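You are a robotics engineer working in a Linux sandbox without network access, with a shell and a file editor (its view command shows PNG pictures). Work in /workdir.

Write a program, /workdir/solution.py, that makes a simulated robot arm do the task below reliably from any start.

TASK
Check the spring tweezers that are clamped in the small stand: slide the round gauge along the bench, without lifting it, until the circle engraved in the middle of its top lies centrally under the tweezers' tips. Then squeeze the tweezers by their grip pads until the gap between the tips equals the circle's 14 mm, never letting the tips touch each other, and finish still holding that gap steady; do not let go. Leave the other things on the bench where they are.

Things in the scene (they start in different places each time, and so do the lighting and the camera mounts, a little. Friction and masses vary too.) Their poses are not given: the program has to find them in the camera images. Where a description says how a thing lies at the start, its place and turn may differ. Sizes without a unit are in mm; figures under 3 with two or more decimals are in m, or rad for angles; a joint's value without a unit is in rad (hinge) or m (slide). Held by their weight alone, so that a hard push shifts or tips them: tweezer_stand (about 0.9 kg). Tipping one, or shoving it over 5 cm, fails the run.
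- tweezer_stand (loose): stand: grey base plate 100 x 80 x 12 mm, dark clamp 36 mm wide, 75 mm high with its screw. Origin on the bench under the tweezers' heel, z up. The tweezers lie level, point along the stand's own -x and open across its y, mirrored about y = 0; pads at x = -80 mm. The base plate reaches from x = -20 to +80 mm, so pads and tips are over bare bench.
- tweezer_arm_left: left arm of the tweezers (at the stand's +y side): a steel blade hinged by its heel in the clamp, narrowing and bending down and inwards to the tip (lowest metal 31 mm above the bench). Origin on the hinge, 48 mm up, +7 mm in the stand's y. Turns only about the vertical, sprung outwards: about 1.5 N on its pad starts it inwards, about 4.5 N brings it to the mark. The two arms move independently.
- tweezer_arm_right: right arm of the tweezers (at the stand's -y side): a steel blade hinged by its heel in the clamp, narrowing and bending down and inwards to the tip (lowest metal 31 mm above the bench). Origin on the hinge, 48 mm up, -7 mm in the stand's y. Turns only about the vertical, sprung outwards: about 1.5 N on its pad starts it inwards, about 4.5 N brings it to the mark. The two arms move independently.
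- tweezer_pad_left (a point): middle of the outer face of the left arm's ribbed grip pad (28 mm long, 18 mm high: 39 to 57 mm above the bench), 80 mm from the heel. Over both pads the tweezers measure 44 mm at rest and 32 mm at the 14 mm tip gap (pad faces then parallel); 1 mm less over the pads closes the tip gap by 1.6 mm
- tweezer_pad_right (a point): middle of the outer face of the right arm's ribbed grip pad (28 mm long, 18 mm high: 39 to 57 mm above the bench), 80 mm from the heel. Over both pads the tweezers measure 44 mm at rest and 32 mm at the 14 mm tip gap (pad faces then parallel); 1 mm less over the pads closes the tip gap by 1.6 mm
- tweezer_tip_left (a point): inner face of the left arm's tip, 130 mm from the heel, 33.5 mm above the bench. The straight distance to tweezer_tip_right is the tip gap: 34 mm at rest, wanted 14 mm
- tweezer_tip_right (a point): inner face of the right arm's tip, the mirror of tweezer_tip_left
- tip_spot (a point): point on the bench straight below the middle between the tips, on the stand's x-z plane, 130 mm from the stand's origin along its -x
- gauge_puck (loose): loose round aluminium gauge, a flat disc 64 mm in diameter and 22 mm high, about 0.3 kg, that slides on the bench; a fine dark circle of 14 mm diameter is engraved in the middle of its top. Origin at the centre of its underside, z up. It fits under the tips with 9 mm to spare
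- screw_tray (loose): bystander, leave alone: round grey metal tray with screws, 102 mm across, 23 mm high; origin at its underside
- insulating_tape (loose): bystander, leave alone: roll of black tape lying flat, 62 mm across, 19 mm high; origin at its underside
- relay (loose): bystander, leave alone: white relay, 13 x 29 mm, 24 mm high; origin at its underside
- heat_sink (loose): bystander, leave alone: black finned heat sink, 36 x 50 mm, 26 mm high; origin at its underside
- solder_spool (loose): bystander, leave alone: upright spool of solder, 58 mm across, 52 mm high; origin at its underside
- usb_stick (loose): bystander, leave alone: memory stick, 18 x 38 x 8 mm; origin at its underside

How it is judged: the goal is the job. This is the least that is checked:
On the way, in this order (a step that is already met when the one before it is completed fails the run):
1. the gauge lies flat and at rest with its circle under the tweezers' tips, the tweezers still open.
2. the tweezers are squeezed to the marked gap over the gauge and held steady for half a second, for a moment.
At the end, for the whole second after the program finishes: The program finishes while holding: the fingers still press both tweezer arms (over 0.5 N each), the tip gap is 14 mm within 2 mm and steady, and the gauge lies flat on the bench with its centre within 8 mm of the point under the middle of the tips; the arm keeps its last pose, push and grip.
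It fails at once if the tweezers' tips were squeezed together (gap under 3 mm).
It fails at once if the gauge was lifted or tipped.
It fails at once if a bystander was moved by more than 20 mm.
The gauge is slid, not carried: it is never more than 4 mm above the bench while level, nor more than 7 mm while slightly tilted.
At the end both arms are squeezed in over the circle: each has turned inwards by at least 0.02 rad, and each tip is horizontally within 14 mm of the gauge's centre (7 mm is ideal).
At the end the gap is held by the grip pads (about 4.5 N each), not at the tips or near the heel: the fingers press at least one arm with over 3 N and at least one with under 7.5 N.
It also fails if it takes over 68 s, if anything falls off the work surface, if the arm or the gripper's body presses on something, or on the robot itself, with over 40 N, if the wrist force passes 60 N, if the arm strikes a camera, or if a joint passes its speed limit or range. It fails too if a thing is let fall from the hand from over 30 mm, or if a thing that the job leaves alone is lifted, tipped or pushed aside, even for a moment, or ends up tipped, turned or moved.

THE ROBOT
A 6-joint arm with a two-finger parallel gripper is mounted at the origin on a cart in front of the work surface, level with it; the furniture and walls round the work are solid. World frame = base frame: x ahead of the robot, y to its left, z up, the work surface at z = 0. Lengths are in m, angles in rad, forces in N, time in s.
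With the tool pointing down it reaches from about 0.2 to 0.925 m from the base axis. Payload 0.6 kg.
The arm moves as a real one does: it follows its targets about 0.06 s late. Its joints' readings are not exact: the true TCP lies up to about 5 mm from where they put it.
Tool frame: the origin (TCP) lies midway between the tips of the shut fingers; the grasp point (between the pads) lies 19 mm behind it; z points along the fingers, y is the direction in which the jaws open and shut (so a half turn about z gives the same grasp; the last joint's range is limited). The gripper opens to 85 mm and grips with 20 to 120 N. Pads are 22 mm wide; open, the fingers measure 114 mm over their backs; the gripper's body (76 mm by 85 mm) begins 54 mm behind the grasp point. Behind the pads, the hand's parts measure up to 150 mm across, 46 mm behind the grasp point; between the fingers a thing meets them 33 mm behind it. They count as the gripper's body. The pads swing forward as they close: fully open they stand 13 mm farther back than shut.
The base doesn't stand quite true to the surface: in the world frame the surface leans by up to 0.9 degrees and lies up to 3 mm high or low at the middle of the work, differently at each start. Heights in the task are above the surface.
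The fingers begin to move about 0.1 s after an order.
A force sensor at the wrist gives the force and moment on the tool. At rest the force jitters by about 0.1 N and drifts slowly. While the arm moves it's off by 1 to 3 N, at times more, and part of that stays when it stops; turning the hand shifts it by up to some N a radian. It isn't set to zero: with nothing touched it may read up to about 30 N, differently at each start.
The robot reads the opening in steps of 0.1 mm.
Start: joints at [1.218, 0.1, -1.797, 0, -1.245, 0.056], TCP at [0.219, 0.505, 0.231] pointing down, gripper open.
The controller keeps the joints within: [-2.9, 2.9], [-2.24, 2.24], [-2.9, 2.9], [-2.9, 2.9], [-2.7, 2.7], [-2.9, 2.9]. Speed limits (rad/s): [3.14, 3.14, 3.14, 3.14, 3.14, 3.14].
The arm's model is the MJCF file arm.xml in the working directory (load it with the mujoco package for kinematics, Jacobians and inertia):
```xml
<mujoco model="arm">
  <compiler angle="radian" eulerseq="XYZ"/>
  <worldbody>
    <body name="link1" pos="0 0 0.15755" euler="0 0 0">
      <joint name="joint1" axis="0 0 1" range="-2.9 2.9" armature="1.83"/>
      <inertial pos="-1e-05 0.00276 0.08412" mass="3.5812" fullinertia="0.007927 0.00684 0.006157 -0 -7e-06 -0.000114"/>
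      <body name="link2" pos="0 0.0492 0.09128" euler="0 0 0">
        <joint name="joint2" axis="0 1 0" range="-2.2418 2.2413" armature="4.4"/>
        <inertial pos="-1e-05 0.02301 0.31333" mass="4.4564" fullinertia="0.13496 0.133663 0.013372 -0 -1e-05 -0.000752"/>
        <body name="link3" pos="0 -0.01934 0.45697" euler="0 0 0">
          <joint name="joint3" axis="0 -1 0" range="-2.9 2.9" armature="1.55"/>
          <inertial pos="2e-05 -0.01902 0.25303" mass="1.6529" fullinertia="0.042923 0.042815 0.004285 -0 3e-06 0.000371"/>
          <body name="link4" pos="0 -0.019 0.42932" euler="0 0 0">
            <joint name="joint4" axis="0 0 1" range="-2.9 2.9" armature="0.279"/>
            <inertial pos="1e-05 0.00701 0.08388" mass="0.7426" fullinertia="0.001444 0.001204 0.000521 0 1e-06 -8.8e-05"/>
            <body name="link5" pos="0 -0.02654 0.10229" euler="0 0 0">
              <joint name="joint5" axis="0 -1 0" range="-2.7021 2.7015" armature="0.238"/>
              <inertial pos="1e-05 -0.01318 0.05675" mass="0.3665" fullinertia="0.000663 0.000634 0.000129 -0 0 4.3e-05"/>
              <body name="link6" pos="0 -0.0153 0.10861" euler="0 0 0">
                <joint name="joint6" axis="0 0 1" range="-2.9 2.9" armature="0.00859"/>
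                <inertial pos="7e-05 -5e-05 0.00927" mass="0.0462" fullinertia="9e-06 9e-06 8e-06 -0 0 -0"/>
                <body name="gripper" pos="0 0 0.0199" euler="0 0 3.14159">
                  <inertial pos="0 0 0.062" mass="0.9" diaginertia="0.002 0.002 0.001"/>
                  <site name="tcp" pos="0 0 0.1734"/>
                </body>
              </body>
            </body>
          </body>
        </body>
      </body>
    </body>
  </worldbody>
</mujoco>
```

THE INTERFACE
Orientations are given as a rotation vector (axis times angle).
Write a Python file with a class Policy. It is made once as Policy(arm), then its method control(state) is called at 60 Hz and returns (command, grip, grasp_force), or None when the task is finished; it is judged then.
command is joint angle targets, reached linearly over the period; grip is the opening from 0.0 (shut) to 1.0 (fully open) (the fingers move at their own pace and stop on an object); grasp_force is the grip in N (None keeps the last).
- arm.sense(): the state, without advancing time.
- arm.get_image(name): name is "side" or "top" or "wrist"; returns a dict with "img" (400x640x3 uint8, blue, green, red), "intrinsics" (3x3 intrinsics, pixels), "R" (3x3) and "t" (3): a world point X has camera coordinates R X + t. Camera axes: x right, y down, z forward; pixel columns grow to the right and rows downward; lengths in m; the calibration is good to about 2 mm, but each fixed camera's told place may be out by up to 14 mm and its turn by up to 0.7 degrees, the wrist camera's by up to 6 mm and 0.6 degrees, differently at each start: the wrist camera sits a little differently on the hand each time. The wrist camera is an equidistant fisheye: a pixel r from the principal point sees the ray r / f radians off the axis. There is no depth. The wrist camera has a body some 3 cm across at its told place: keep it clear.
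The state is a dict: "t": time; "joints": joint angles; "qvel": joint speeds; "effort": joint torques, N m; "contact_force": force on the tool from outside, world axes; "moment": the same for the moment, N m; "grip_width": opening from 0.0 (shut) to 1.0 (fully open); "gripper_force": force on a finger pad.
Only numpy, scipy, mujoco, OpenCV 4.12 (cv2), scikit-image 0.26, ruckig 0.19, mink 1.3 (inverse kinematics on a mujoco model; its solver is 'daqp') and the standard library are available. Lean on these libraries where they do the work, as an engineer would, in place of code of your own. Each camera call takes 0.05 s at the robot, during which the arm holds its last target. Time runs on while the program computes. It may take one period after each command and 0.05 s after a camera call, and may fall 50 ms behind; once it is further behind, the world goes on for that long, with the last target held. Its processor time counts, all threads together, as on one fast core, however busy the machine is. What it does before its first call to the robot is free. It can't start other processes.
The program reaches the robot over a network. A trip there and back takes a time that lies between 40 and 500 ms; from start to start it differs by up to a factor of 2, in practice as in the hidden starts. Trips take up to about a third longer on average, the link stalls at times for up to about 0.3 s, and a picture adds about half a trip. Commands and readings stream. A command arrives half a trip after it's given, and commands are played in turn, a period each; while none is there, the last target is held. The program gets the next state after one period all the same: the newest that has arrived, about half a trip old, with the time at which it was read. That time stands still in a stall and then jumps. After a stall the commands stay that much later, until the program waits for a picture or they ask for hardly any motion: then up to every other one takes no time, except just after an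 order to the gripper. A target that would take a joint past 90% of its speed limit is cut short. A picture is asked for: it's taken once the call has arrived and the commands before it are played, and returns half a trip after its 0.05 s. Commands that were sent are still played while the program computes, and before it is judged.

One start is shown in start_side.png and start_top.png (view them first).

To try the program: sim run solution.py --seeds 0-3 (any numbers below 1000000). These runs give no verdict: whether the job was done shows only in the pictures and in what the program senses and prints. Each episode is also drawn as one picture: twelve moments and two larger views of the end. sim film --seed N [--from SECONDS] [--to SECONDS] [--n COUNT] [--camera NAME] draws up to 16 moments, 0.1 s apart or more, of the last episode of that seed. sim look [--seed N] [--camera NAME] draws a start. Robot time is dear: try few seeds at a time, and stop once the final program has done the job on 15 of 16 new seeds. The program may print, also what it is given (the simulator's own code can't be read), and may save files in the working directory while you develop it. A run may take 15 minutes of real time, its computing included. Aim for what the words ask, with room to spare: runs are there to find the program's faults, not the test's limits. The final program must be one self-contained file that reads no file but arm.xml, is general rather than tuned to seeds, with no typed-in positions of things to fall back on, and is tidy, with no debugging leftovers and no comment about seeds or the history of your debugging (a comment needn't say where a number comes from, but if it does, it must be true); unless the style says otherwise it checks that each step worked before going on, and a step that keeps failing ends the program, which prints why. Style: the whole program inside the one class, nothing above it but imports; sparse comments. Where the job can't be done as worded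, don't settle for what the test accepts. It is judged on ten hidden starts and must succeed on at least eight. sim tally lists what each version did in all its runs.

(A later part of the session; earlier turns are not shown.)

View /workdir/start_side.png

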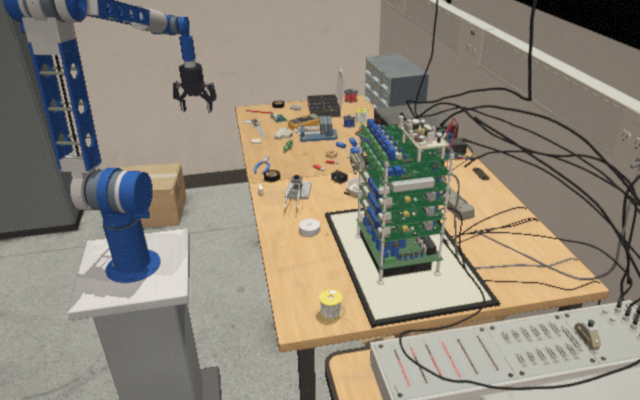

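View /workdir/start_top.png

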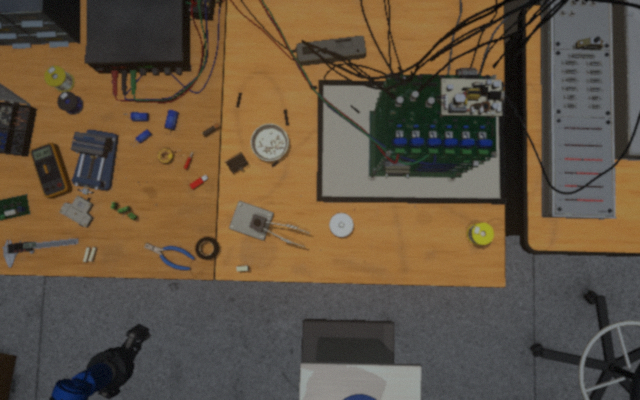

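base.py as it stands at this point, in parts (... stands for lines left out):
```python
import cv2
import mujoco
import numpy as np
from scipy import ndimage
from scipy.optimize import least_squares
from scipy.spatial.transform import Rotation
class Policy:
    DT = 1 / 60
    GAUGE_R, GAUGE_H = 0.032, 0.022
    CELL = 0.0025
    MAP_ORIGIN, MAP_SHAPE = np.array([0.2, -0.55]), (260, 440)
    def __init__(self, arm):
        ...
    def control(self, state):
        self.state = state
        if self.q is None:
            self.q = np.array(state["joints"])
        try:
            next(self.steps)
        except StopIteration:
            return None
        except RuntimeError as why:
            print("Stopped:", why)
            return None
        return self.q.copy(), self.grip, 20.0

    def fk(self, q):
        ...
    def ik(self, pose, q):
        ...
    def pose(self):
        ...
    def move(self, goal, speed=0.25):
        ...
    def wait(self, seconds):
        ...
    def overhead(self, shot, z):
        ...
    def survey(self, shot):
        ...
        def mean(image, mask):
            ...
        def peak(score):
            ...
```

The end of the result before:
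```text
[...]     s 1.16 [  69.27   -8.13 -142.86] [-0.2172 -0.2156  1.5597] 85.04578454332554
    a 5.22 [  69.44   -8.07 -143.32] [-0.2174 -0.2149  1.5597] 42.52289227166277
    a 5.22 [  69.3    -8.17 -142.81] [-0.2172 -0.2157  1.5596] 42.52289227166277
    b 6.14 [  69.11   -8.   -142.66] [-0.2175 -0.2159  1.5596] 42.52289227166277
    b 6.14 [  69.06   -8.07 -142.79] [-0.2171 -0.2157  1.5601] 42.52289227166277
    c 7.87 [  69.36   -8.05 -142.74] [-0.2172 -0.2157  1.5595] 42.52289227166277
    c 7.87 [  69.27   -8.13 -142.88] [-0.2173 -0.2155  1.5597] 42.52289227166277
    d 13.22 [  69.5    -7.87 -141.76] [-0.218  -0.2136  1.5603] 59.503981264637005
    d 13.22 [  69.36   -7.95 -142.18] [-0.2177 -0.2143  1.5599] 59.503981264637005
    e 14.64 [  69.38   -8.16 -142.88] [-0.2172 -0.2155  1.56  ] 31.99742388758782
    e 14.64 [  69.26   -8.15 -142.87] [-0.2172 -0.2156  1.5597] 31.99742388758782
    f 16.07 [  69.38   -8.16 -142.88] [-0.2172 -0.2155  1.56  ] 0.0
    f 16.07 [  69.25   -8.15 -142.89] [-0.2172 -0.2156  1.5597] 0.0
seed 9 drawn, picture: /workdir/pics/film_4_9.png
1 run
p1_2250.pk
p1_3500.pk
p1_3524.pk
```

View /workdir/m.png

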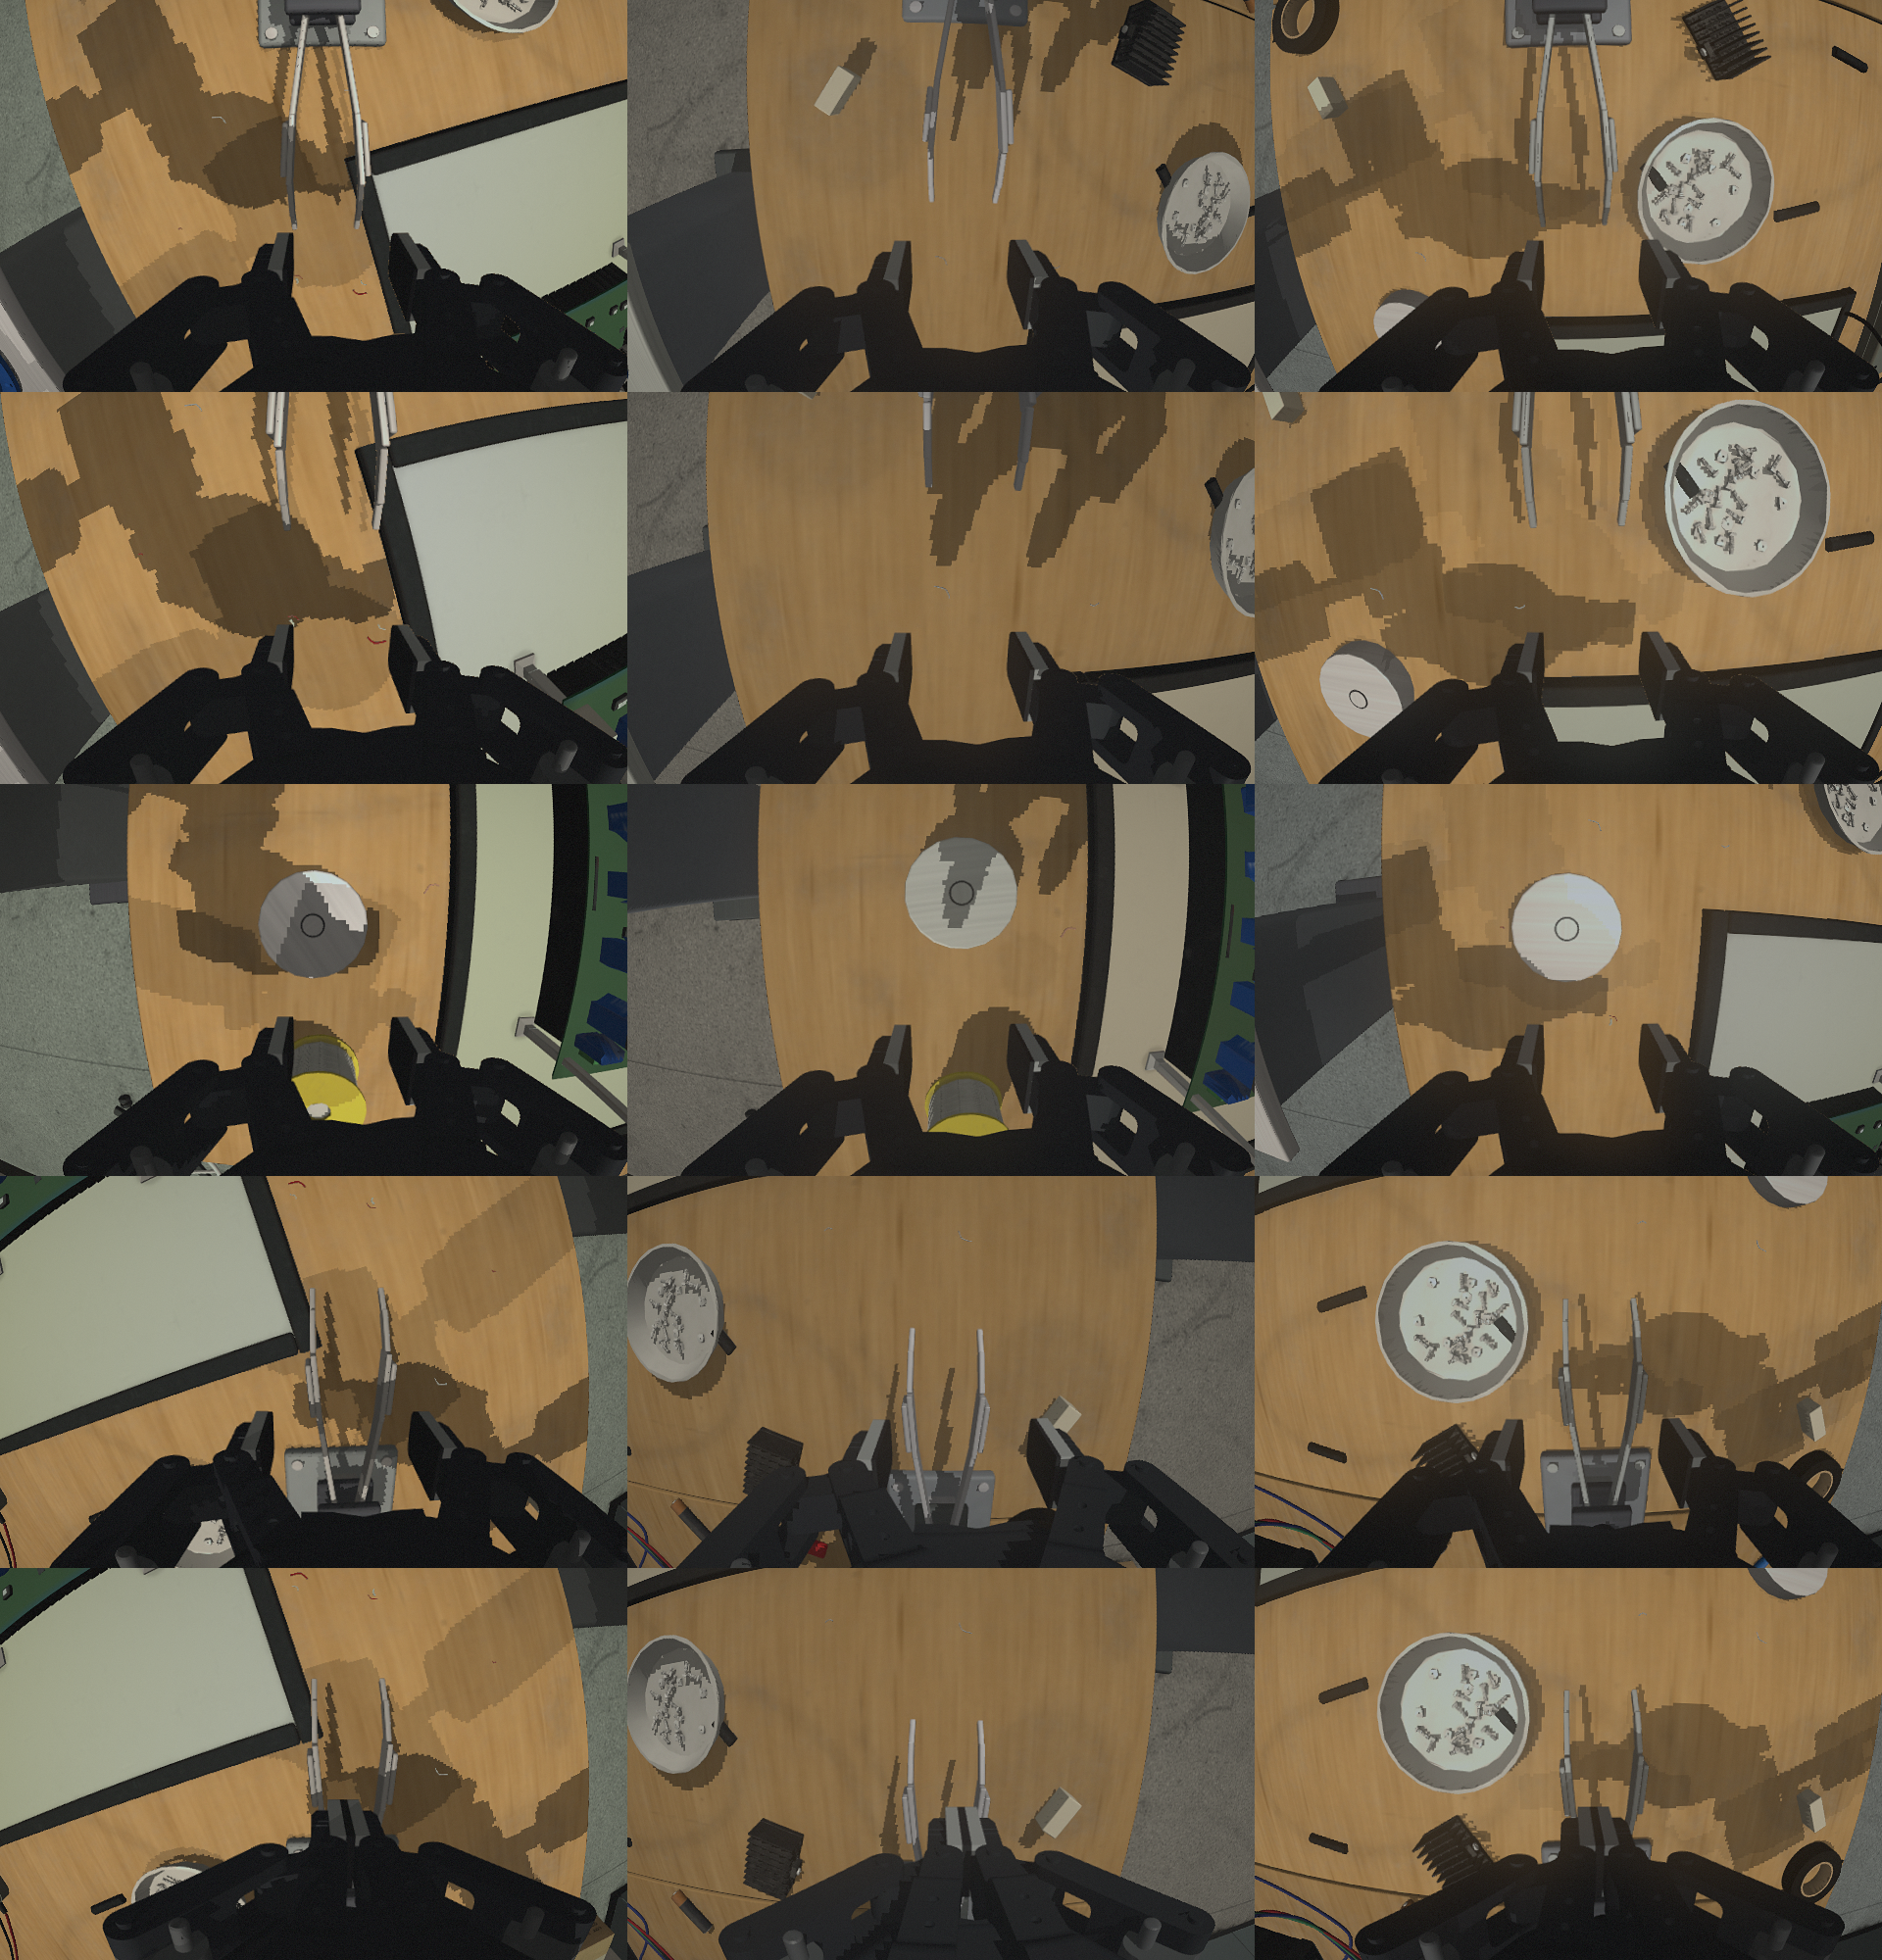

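```bash
cd /workdir; python3 -c "
import cv2,numpy as np,pickle,glob
L=[pickle.load(open(f,'rb')) for f in sorted(glob.glob('d/p1*'))]
for l in L: print(l['a']['intrinsics'].ravel()[[0,2,5]])
def w(i):
    b,g,r=cv2.split(i.astype(np.float32));return cv2.cvtColor(np.clip(128+300*(r-b)/(r+b+10),0,255).astype(np.uint8),8)
z=lambda i,f:cv2.resize(i,None,fx=f,fy=f,interpolation=cv2.INTER_CUBIC)
A=np.hstack([z(l['a']['img'][0:320,260:420],4) for l in L]);B=np.hstack([z(w(l['a']['img'][0:320,260:420]),4) for l in L])
cv2.imwrite('m.png',A);cv2.imwrite('m2.png',B)
g=lambda i:(255*(i/255)**.6).astype(np.uint8)
cv2.imwrite('m3.png',np.vstack([np.hstack([z(g(l[k]['img'][220:330,235:450]),3) for l in L]) for k in 'dbef']))
"
```

View /workdir/m.png

View /workdir/m2.png

View /workdir/m3.png

```text
[356.62420055 317.68647172 198.45028924]
[356.62420055 317.68647172 198.45028924]
[356.62420055 317.68647172 198.45028924]
```

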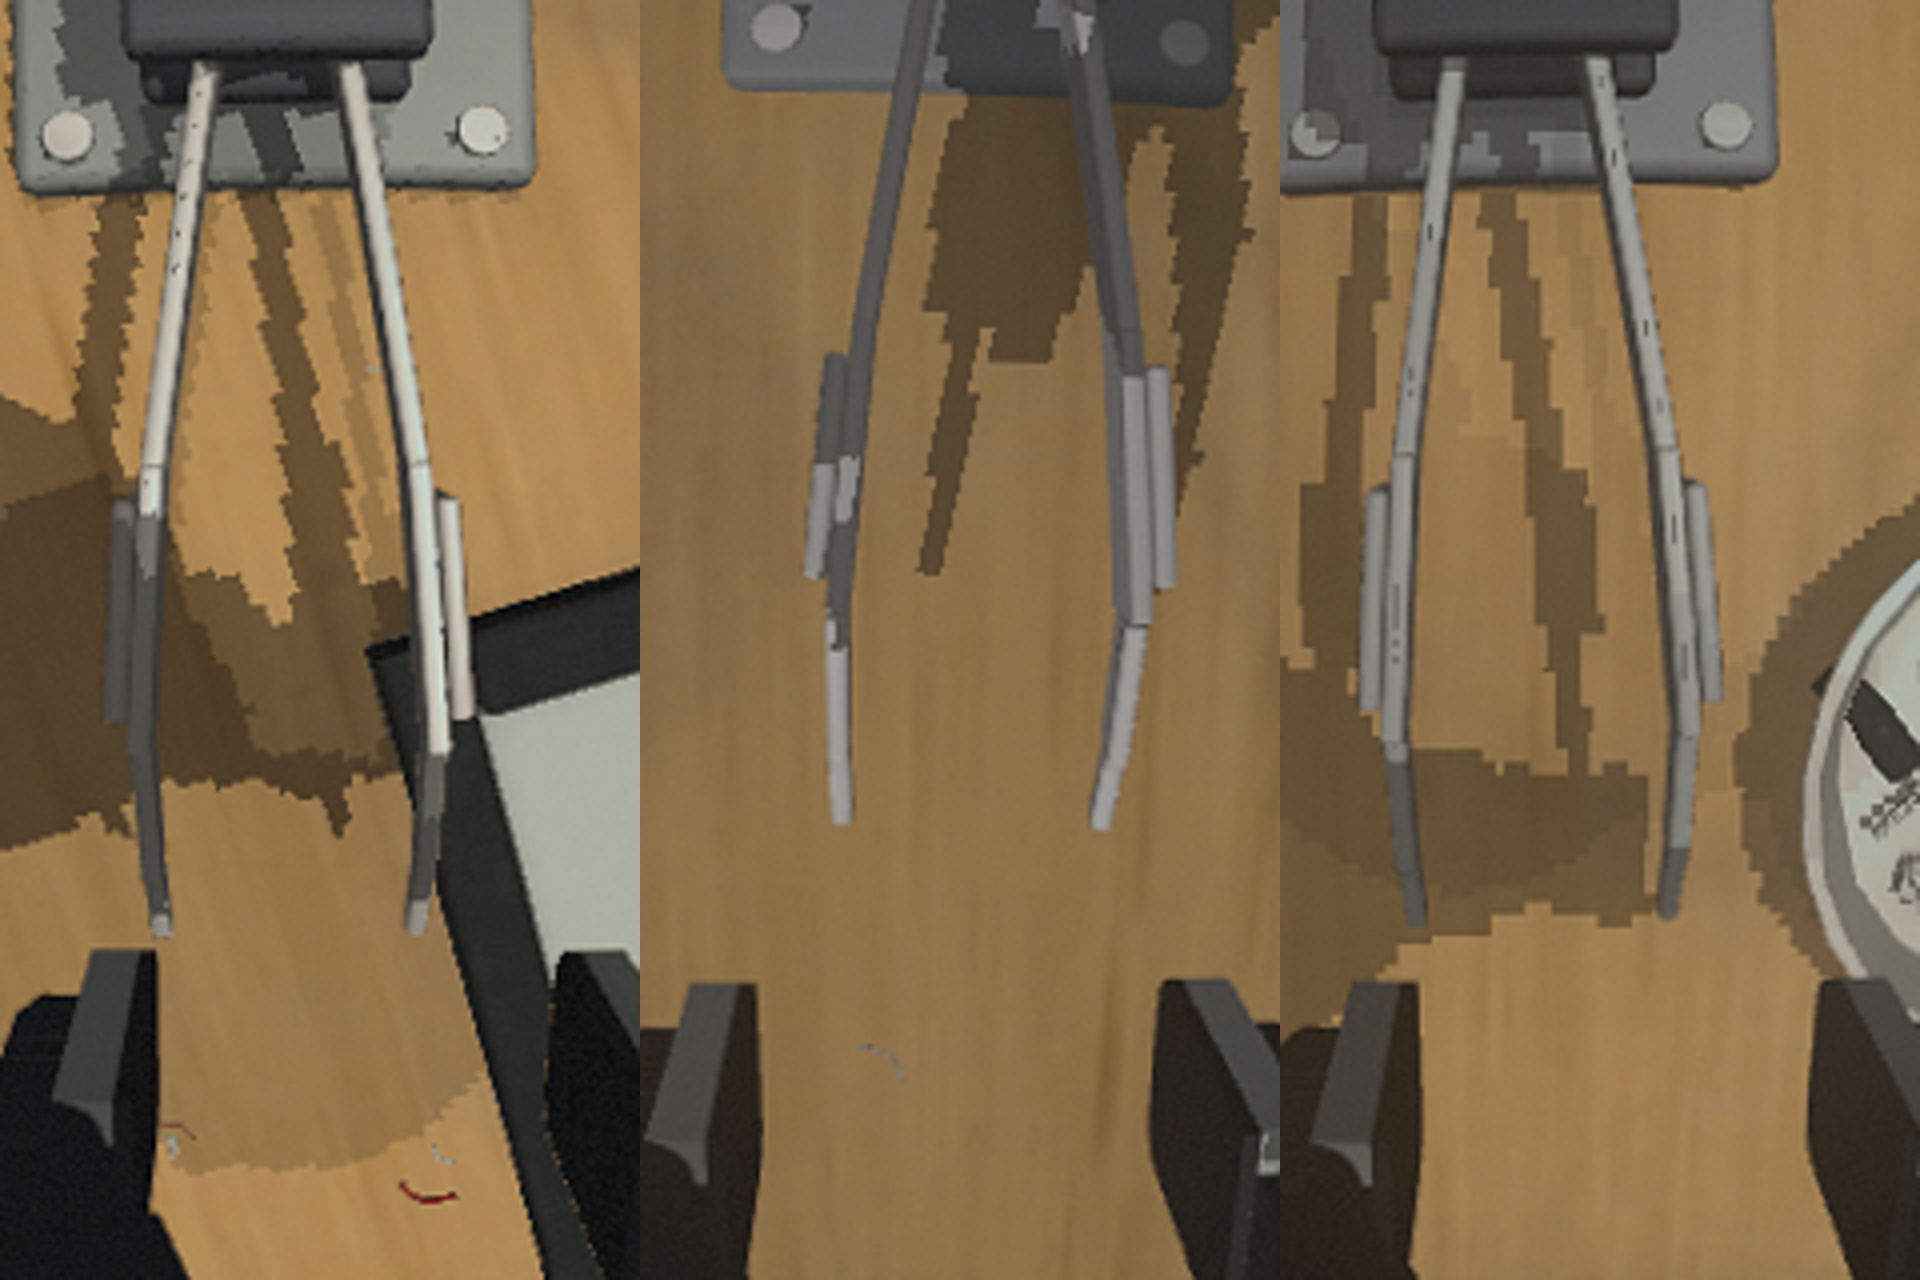

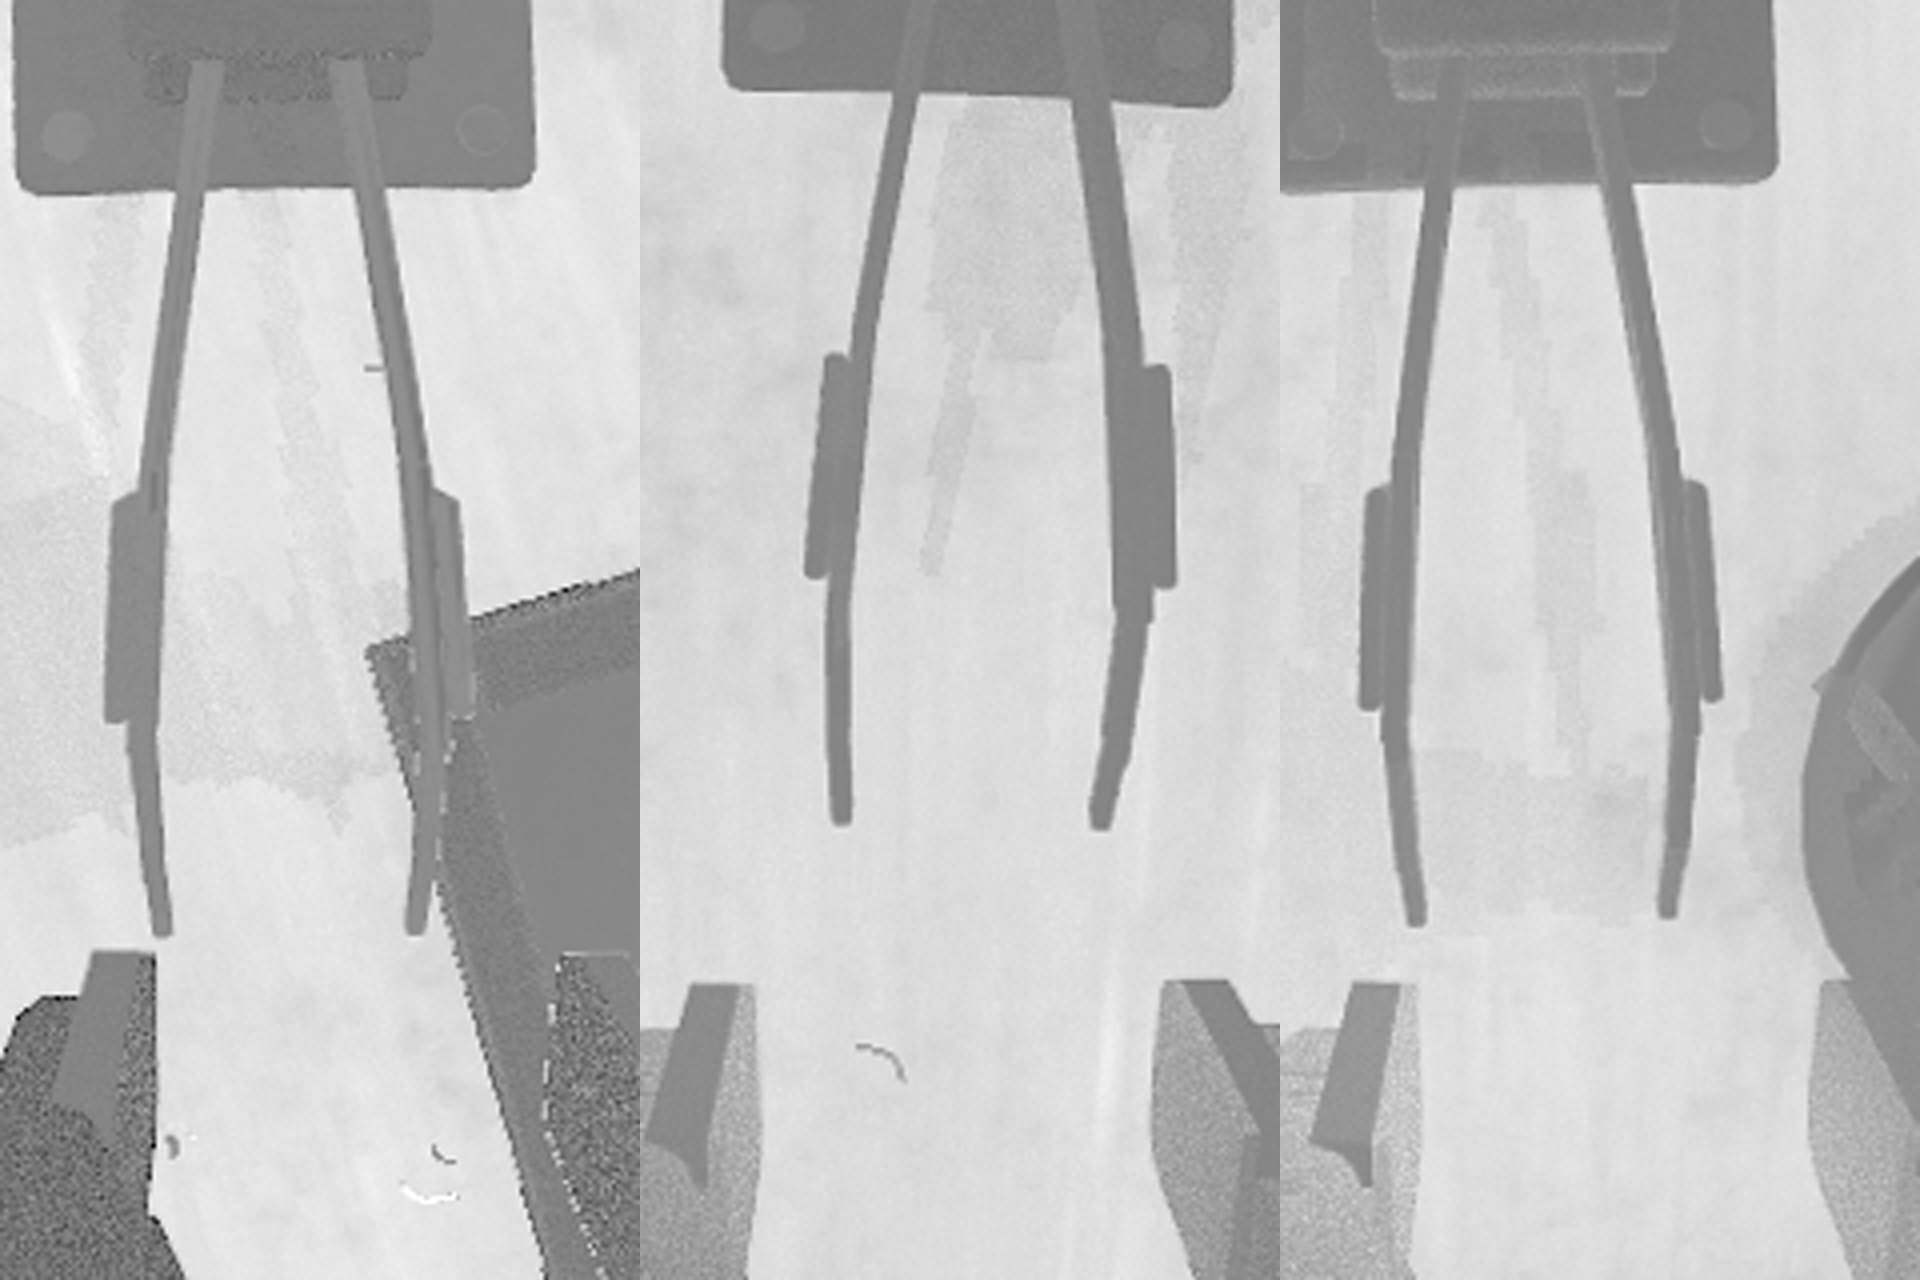

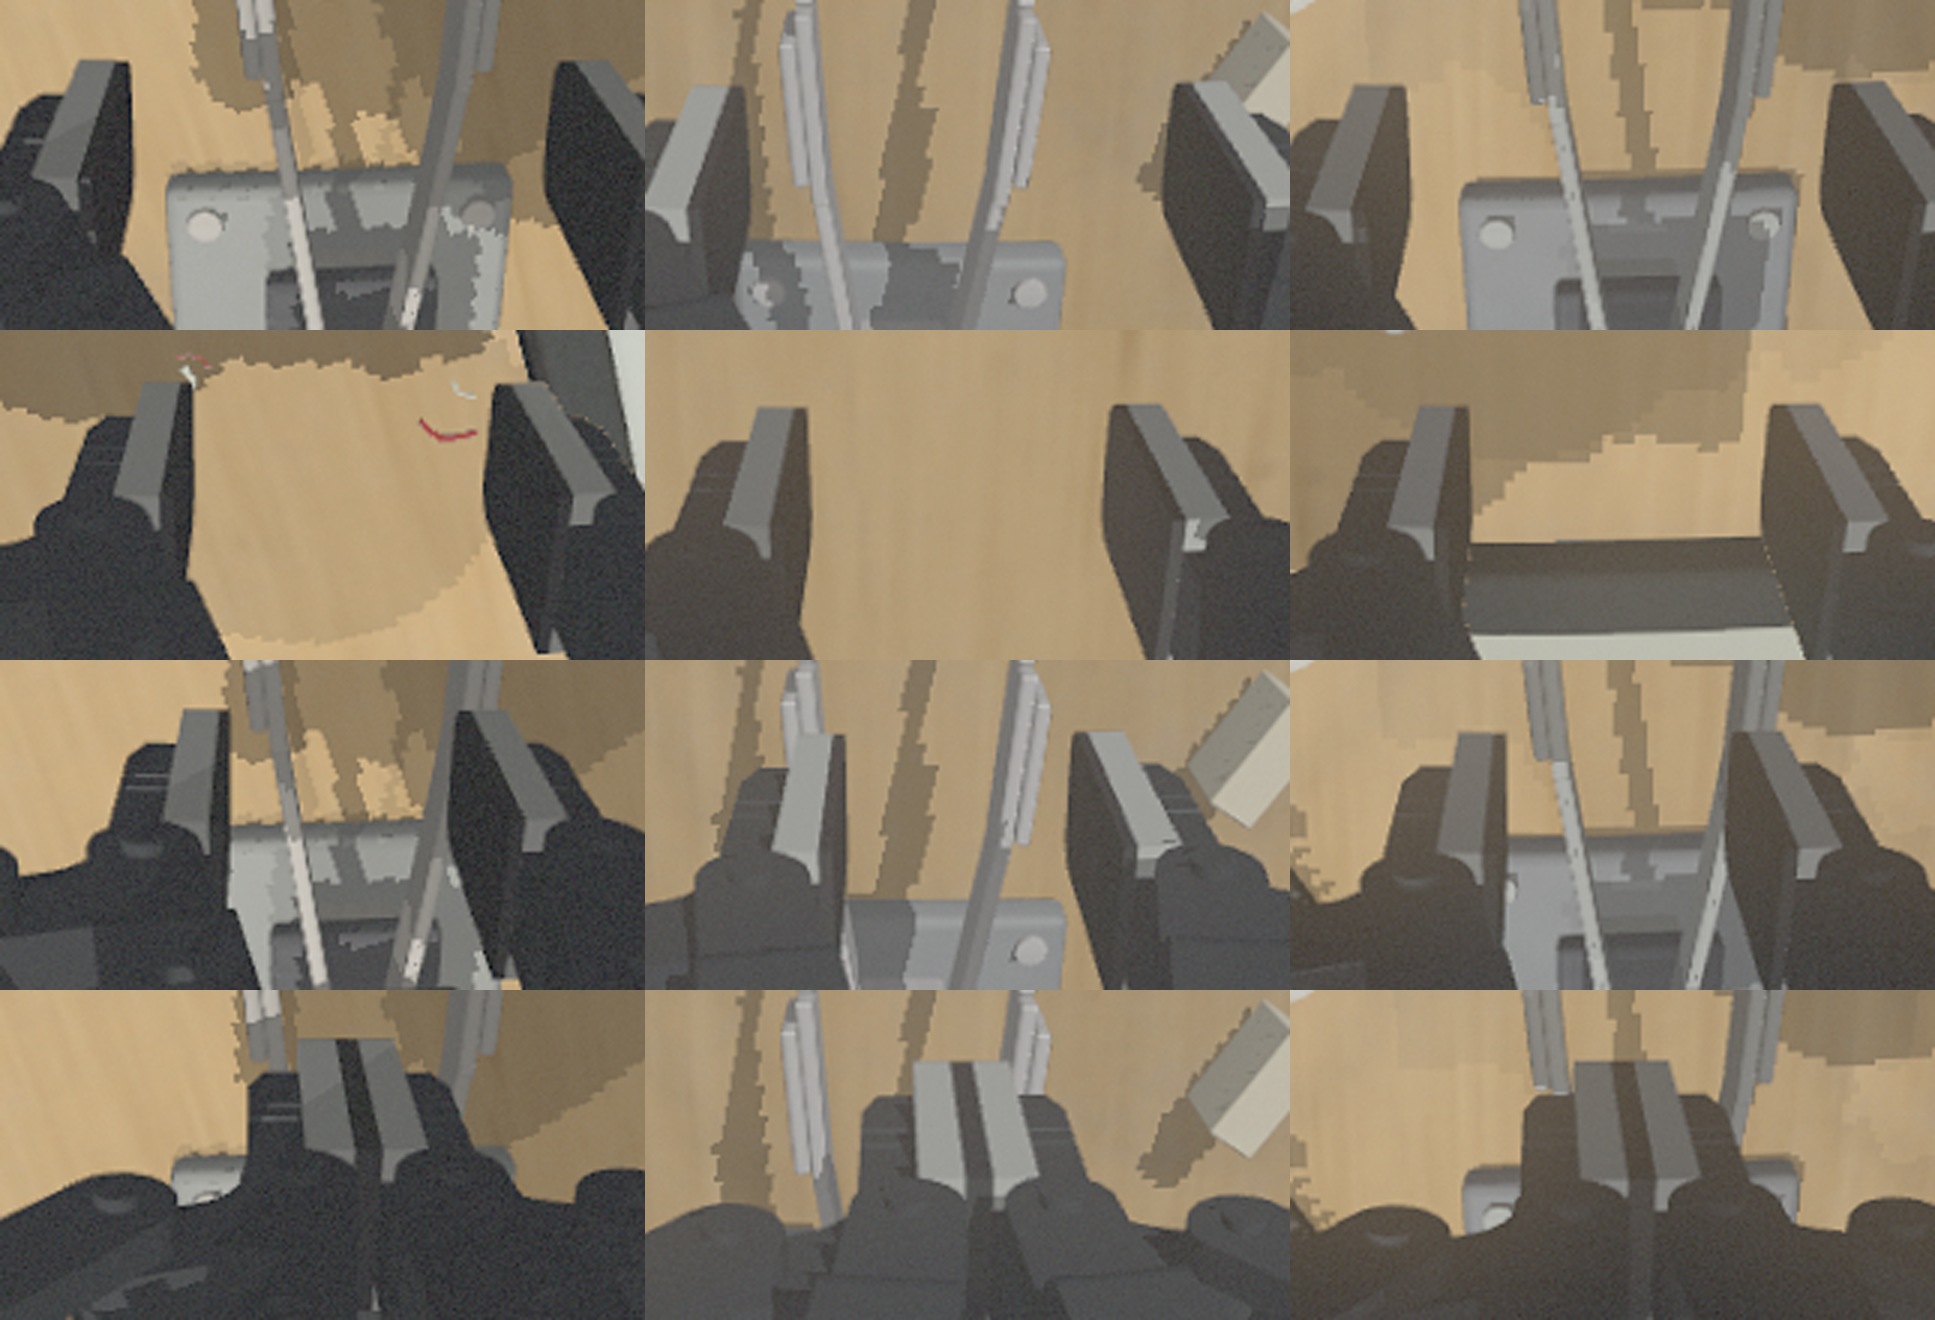

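```bash
cd /workdir; cat > u.py <<'E'
import cv2,numpy as np,pickle,glob
np.set_printoptions(precision=4,suppress=True,linewidth=150)
def back(s,uv,z):
    K=s['intrinsics'];d=(np.array(uv,float)-K[:2,2])/K[0,0];a=np.linalg.norm(d);r=s['R'].T@np.r_[d/a*np.sin(a),np.cos(a)];c=-s['R'].T@s['t'];return c+r*(z-c[2])/r[2]
L=[pickle.load(open(f,'rb')) for f in sorted(glob.glob('d/p1*'))]
E
python3 -c "
from u import *
for z in (0,.01):print(back(L[0]['a'],(352,162),z),back(L[0]['b'],(363,60),z),back(L[2]['c'],(457,128),z))"
cp base.py probe2.py; cat >> probe2.py <<'E'

    def job(self):
        import pickle
        self.grip=0.5
        log={}
        for k,xy in enumerate(([0.53,0.06],[0.61,0.06])):
            yield from self.move(np.r_[xy,0.15,1.57])
            yield from self.move(np.r_[xy,0.022,1.57]); yield from self.wait(0.6)
            log[k]=self.arm.get_image('wrist')
            f0=self.state['contact_force'].copy();p=self.pose()
            while p[2]>-0.012:
                p[2]-=0.004/60;self.q=self.ik(p,self.q);yield
                f=self.state['contact_force']-f0
                if f[2]>2.5: print(k,round(p[2],4),self.fk(self.state['joints'])[0].round(4),f.round(1))
                if f[2]>7:break
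            p[2]=0.05
            yield from self.move(p)
        pickle.dump(log,open('d/p2.pk','wb'))
E
sim run probe2.py --seeds 31
```

```text
[0.5856 0.124  0.    ] [0.5863 0.1255 0.    ] [0.5834 0.1243 0.    ]
[0.5852 0.1259 0.01  ] [0.5848 0.1248 0.01  ] [0.5793 0.125  0.01  ]
seed 31: ran (17.28 s)
  peaks (forces smoothed over 0.04 s; joint_speed as a share of its limit): {'wrist_N': 16.73, 'joint_speed': 0.27}
  printed:
    0 -0.0012 [5.301e-01 6.000e-02 3.000e-04] [-0.7 -0.   2.9]
    0 -0.0013 [5.3e-01 6.0e-02 3.0e-04] [-0.8 -0.2  3.2]
    0 -0.0013 [5.3e-01 6.0e-02 3.0e-04] [-0.9 -0.2  3.4]
    0 -0.0014 [5.301e-01 6.000e-02 3.000e-04] [-1.1 -0.1  3.7]
    0 -0.0015 [5.301e-01 6.000e-02 2.000e-04] [-1.5 -0.2  4.5]
    0 -0.0015 [5.301e-01 6.000e-02 2.000e-04] [-1.6 -0.2  5. ]
    0 -0.0016 [5.301e-01 6.000e-02 2.000e-04] [-1.9 -0.3  5.5]
    0 -0.0017 [5.301e-01 6.000e-02 2.000e-04] [-2.1 -0.2  6.2]
    0 -0.0017 [5.301e-01 6.000e-02 2.000e-04] [-2.2 -0.5  6.5]
    0 -0.0018 [5.301e-01 6.000e-02 2.000e-04] [-2.4 -0.3  7.3]
    1 0.0142 [0.61   0.0599 0.0152] [-0.5  0.1  2.8]
    1 0.0141 [0.61   0.0599 0.0152] [-0.5 -0.   3. ]
    1 0.0141 [0.61   0.0599 0.0152] [-0.3 -0.3  3. ]
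    1 0.014 [0.61   0.0599 0.0152] [-0.6 -0.3  3.4]
    1 0.0139 [0.61   0.0599 0.0152] [-0.8 -0.5  3.9]
    1 0.0139 [0.61   0.0599 0.0152] [-1.  -0.4  4.3]
    1 0.0138 [0.61   0.0599 0.0152] [-1.  -0.5  4.9]
    1 0.0137 [0.61   0.0599 0.0152] [-1.3 -0.4  5.5]
    1 0.0137 [0.61   0.0599 0.0152] [-1.3 -0.5  6.2]
    1 0.0136 [0.61   0.0599 0.0152] [-1.5 -0.4  6.5]
    1 0.0135 [0.61   0.0599 0.0152] [-1.6 -0.6  7.1]
seed 31 drawn, picture: /workdir/pics/film_5_31.png
1 run
```

```bash
cd /workdir; python3 - <<'E'
s=open('base.py').read()
a=s.index('    def ik(');b=s.index('    def wait(')
s=s[:a]+'''    def ik(self, pose):
        """A pose is x, y, z, heading of the camera's side of the hand, backward lean."""
        want = Rotation.from_euler("ZYX", [pose[3], -pose[4], np.pi]).as_matrix()
        q, jac = self.q, np.zeros((6, 6))
        for _ in range(20):
            p, rot = self.fk(q)
            err = np.r_[pose[:3] - p, Rotation.from_matrix(want @ rot.T).as_rotvec()]
            if np.abs(err).max() < 2e-5 and (np.abs(q) < self.model.jnt_range[:, 1] - 0.03).all():
                return q
            mujoco.mj_comPos(self.model, self.data)
            mujoco.mj_jacSite(self.model, self.data, jac[:3], jac[3:], 0)
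            q = q + np.linalg.solve(jac.T @ jac + 1e-6 * np.eye(6), jac.T @ err)
        raise RuntimeError("a pose is out of the arm's reach")

    @staticmethod
    def wrap(angle):
        return (angle + np.pi) % (2 * np.pi) - np.pi

    @staticmethod
    def place(origin, yaw, x, y=0.0):
        c, s = np.cos(yaw), np.sin(yaw)
        return np.stack([origin[..., 0] + c * x - s * y, origin[..., 1] + s * x + c * y], -1)

    def move(self, xy, z, heading, lean=0.0, speed=0.25, limit=None):
        bearing = np.arctan2(xy[1], xy[0])
        start, rest = self.pose, self.state["contact_force"].copy()
        step = np.r_[xy, z, bearing + self.wrap(heading - bearing), lean] - start
        dist, turn = np.linalg.norm(step[:3]), np.abs(step[3:]).max()
        n = int(max(1.5 * dist / speed, 2.4 * np.sqrt(dist), 0.9 * turn, 1.2 * np.sqrt(turn), 0.25) / self.DT)
        for s in np.arange(1, n + 1) / n:
            self.pose = start + step * s * s * (3 - 2 * s)
            self.q = self.ik(self.pose)
            yield
            if limit and np.linalg.norm(self.state["contact_force"] - rest) > limit:
                return False
        return True

'''+s[b:]
s=s.replace('''            self.q = np.array(state["joints"])
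''','''            self.q = np.array(state["joints"])
            p, rot = self.fk(self.q)
            self.pose = np.r_[p, np.arctan2(rot[1, 0], rot[0, 0]), 0.0]
''')
open('base.py','w').write(s)
E
cp base.py probe3.py; cat >> probe3.py <<'E'

    def snap(self):
        yield from self.wait(0.3)
        s=self.arm.get_image('wrist'); s['q']=self.q.copy(); s['st']=self.arm.sense(); self.log['v'].append(s)
    def job(self):
        import pickle
        self.log={'v':[]}
        top=self.log['top']=self.arm.get_image('top')
        (_,g),(_,o,yaw)=self.log['sv']=self.survey(top)
        yield from self.snap()
        yield from self.move(self.place(o,yaw,-0.07),0.16,yaw+np.pi)
        for x,y,z in((-0.07,0,0.10),(-0.03,-0.04,0.13),(-0.09,-0.035,0.10),(-0.09,0.05,0.10),(0.02,0.05,0.14)):
            yield from self.move(self.place(o,yaw,x,y),z,yaw+np.pi); yield from self.snap()
        tip=self.place(o,yaw,-0.09)
        h=np.arctan2(*(g-tip)[::-1]);inw=-g/np.linalg.norm(g)
        for xy,z in(((tip*0.65+g*0.35)+0.04*inw,0.14),(self.place(g,h,-0.07)+0.03*inw,0.10),(g+0.05*inw,0.12)):
            yield from self.move(xy,z,h); yield from self.snap()
        pickle.dump(self.log,open('d/last.pk','wb'))
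E
for s in 31 2 25 19; do sim run probe3.py --seeds $s; mv d/last.pk d/p3_$s.pk; done;  python3 -c "
import cv2,numpy as np,pickle,glob
L=[pickle.load(open(f,'rb')) for f in sorted(glob.glob('d/p3*'))]
cv2.imwrite('m.png',cv2.resize(np.vstack([np.hstack([l['v'][k]['img'] for l in L]) for k in range(1,9)]),None,fx=.6,fy=.6,interpolation=cv2.INTER_AREA))"
```

View /workdir/m.png

```text
seed 31: ran (15.22 s, 0.65 s of it while the program computed)
  peaks (forces smoothed over 0.04 s; joint_speed as a share of its limit): {'wrist_N': 2.3, 'joint_speed': 0.31}
seed 31 drawn, picture: /workdir/pics/film_6_31.png
1 run
seed 2: ran (14.77 s, 0.69 s of it while the program computed)
  peaks (forces smoothed over 0.04 s; joint_speed as a share of its limit): {'wrist_N': 1.49, 'joint_speed': 0.36}
seed 2 drawn, picture: /workdir/pics/film_7_2.png
1 run
seed 25: ran (14.53 s, 0.52 s of it while the program computed)
  peaks (forces smoothed over 0.04 s; joint_speed as a share of its limit): {'wrist_N': 1.02, 'joint_speed': 0.29}
seed 25 drawn, picture: /workdir/pics/film_8_25.png
1 run
seed 19: ran (14.66 s, 0.57 s of it while the program computed)
  peaks (forces smoothed over 0.04 s; joint_speed as a share of its limit): {'wrist_N': 2.43, 'joint_speed': 0.31}
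seed 19 drawn, picture: /workdir/pics/film_9_19.png
1 run
```

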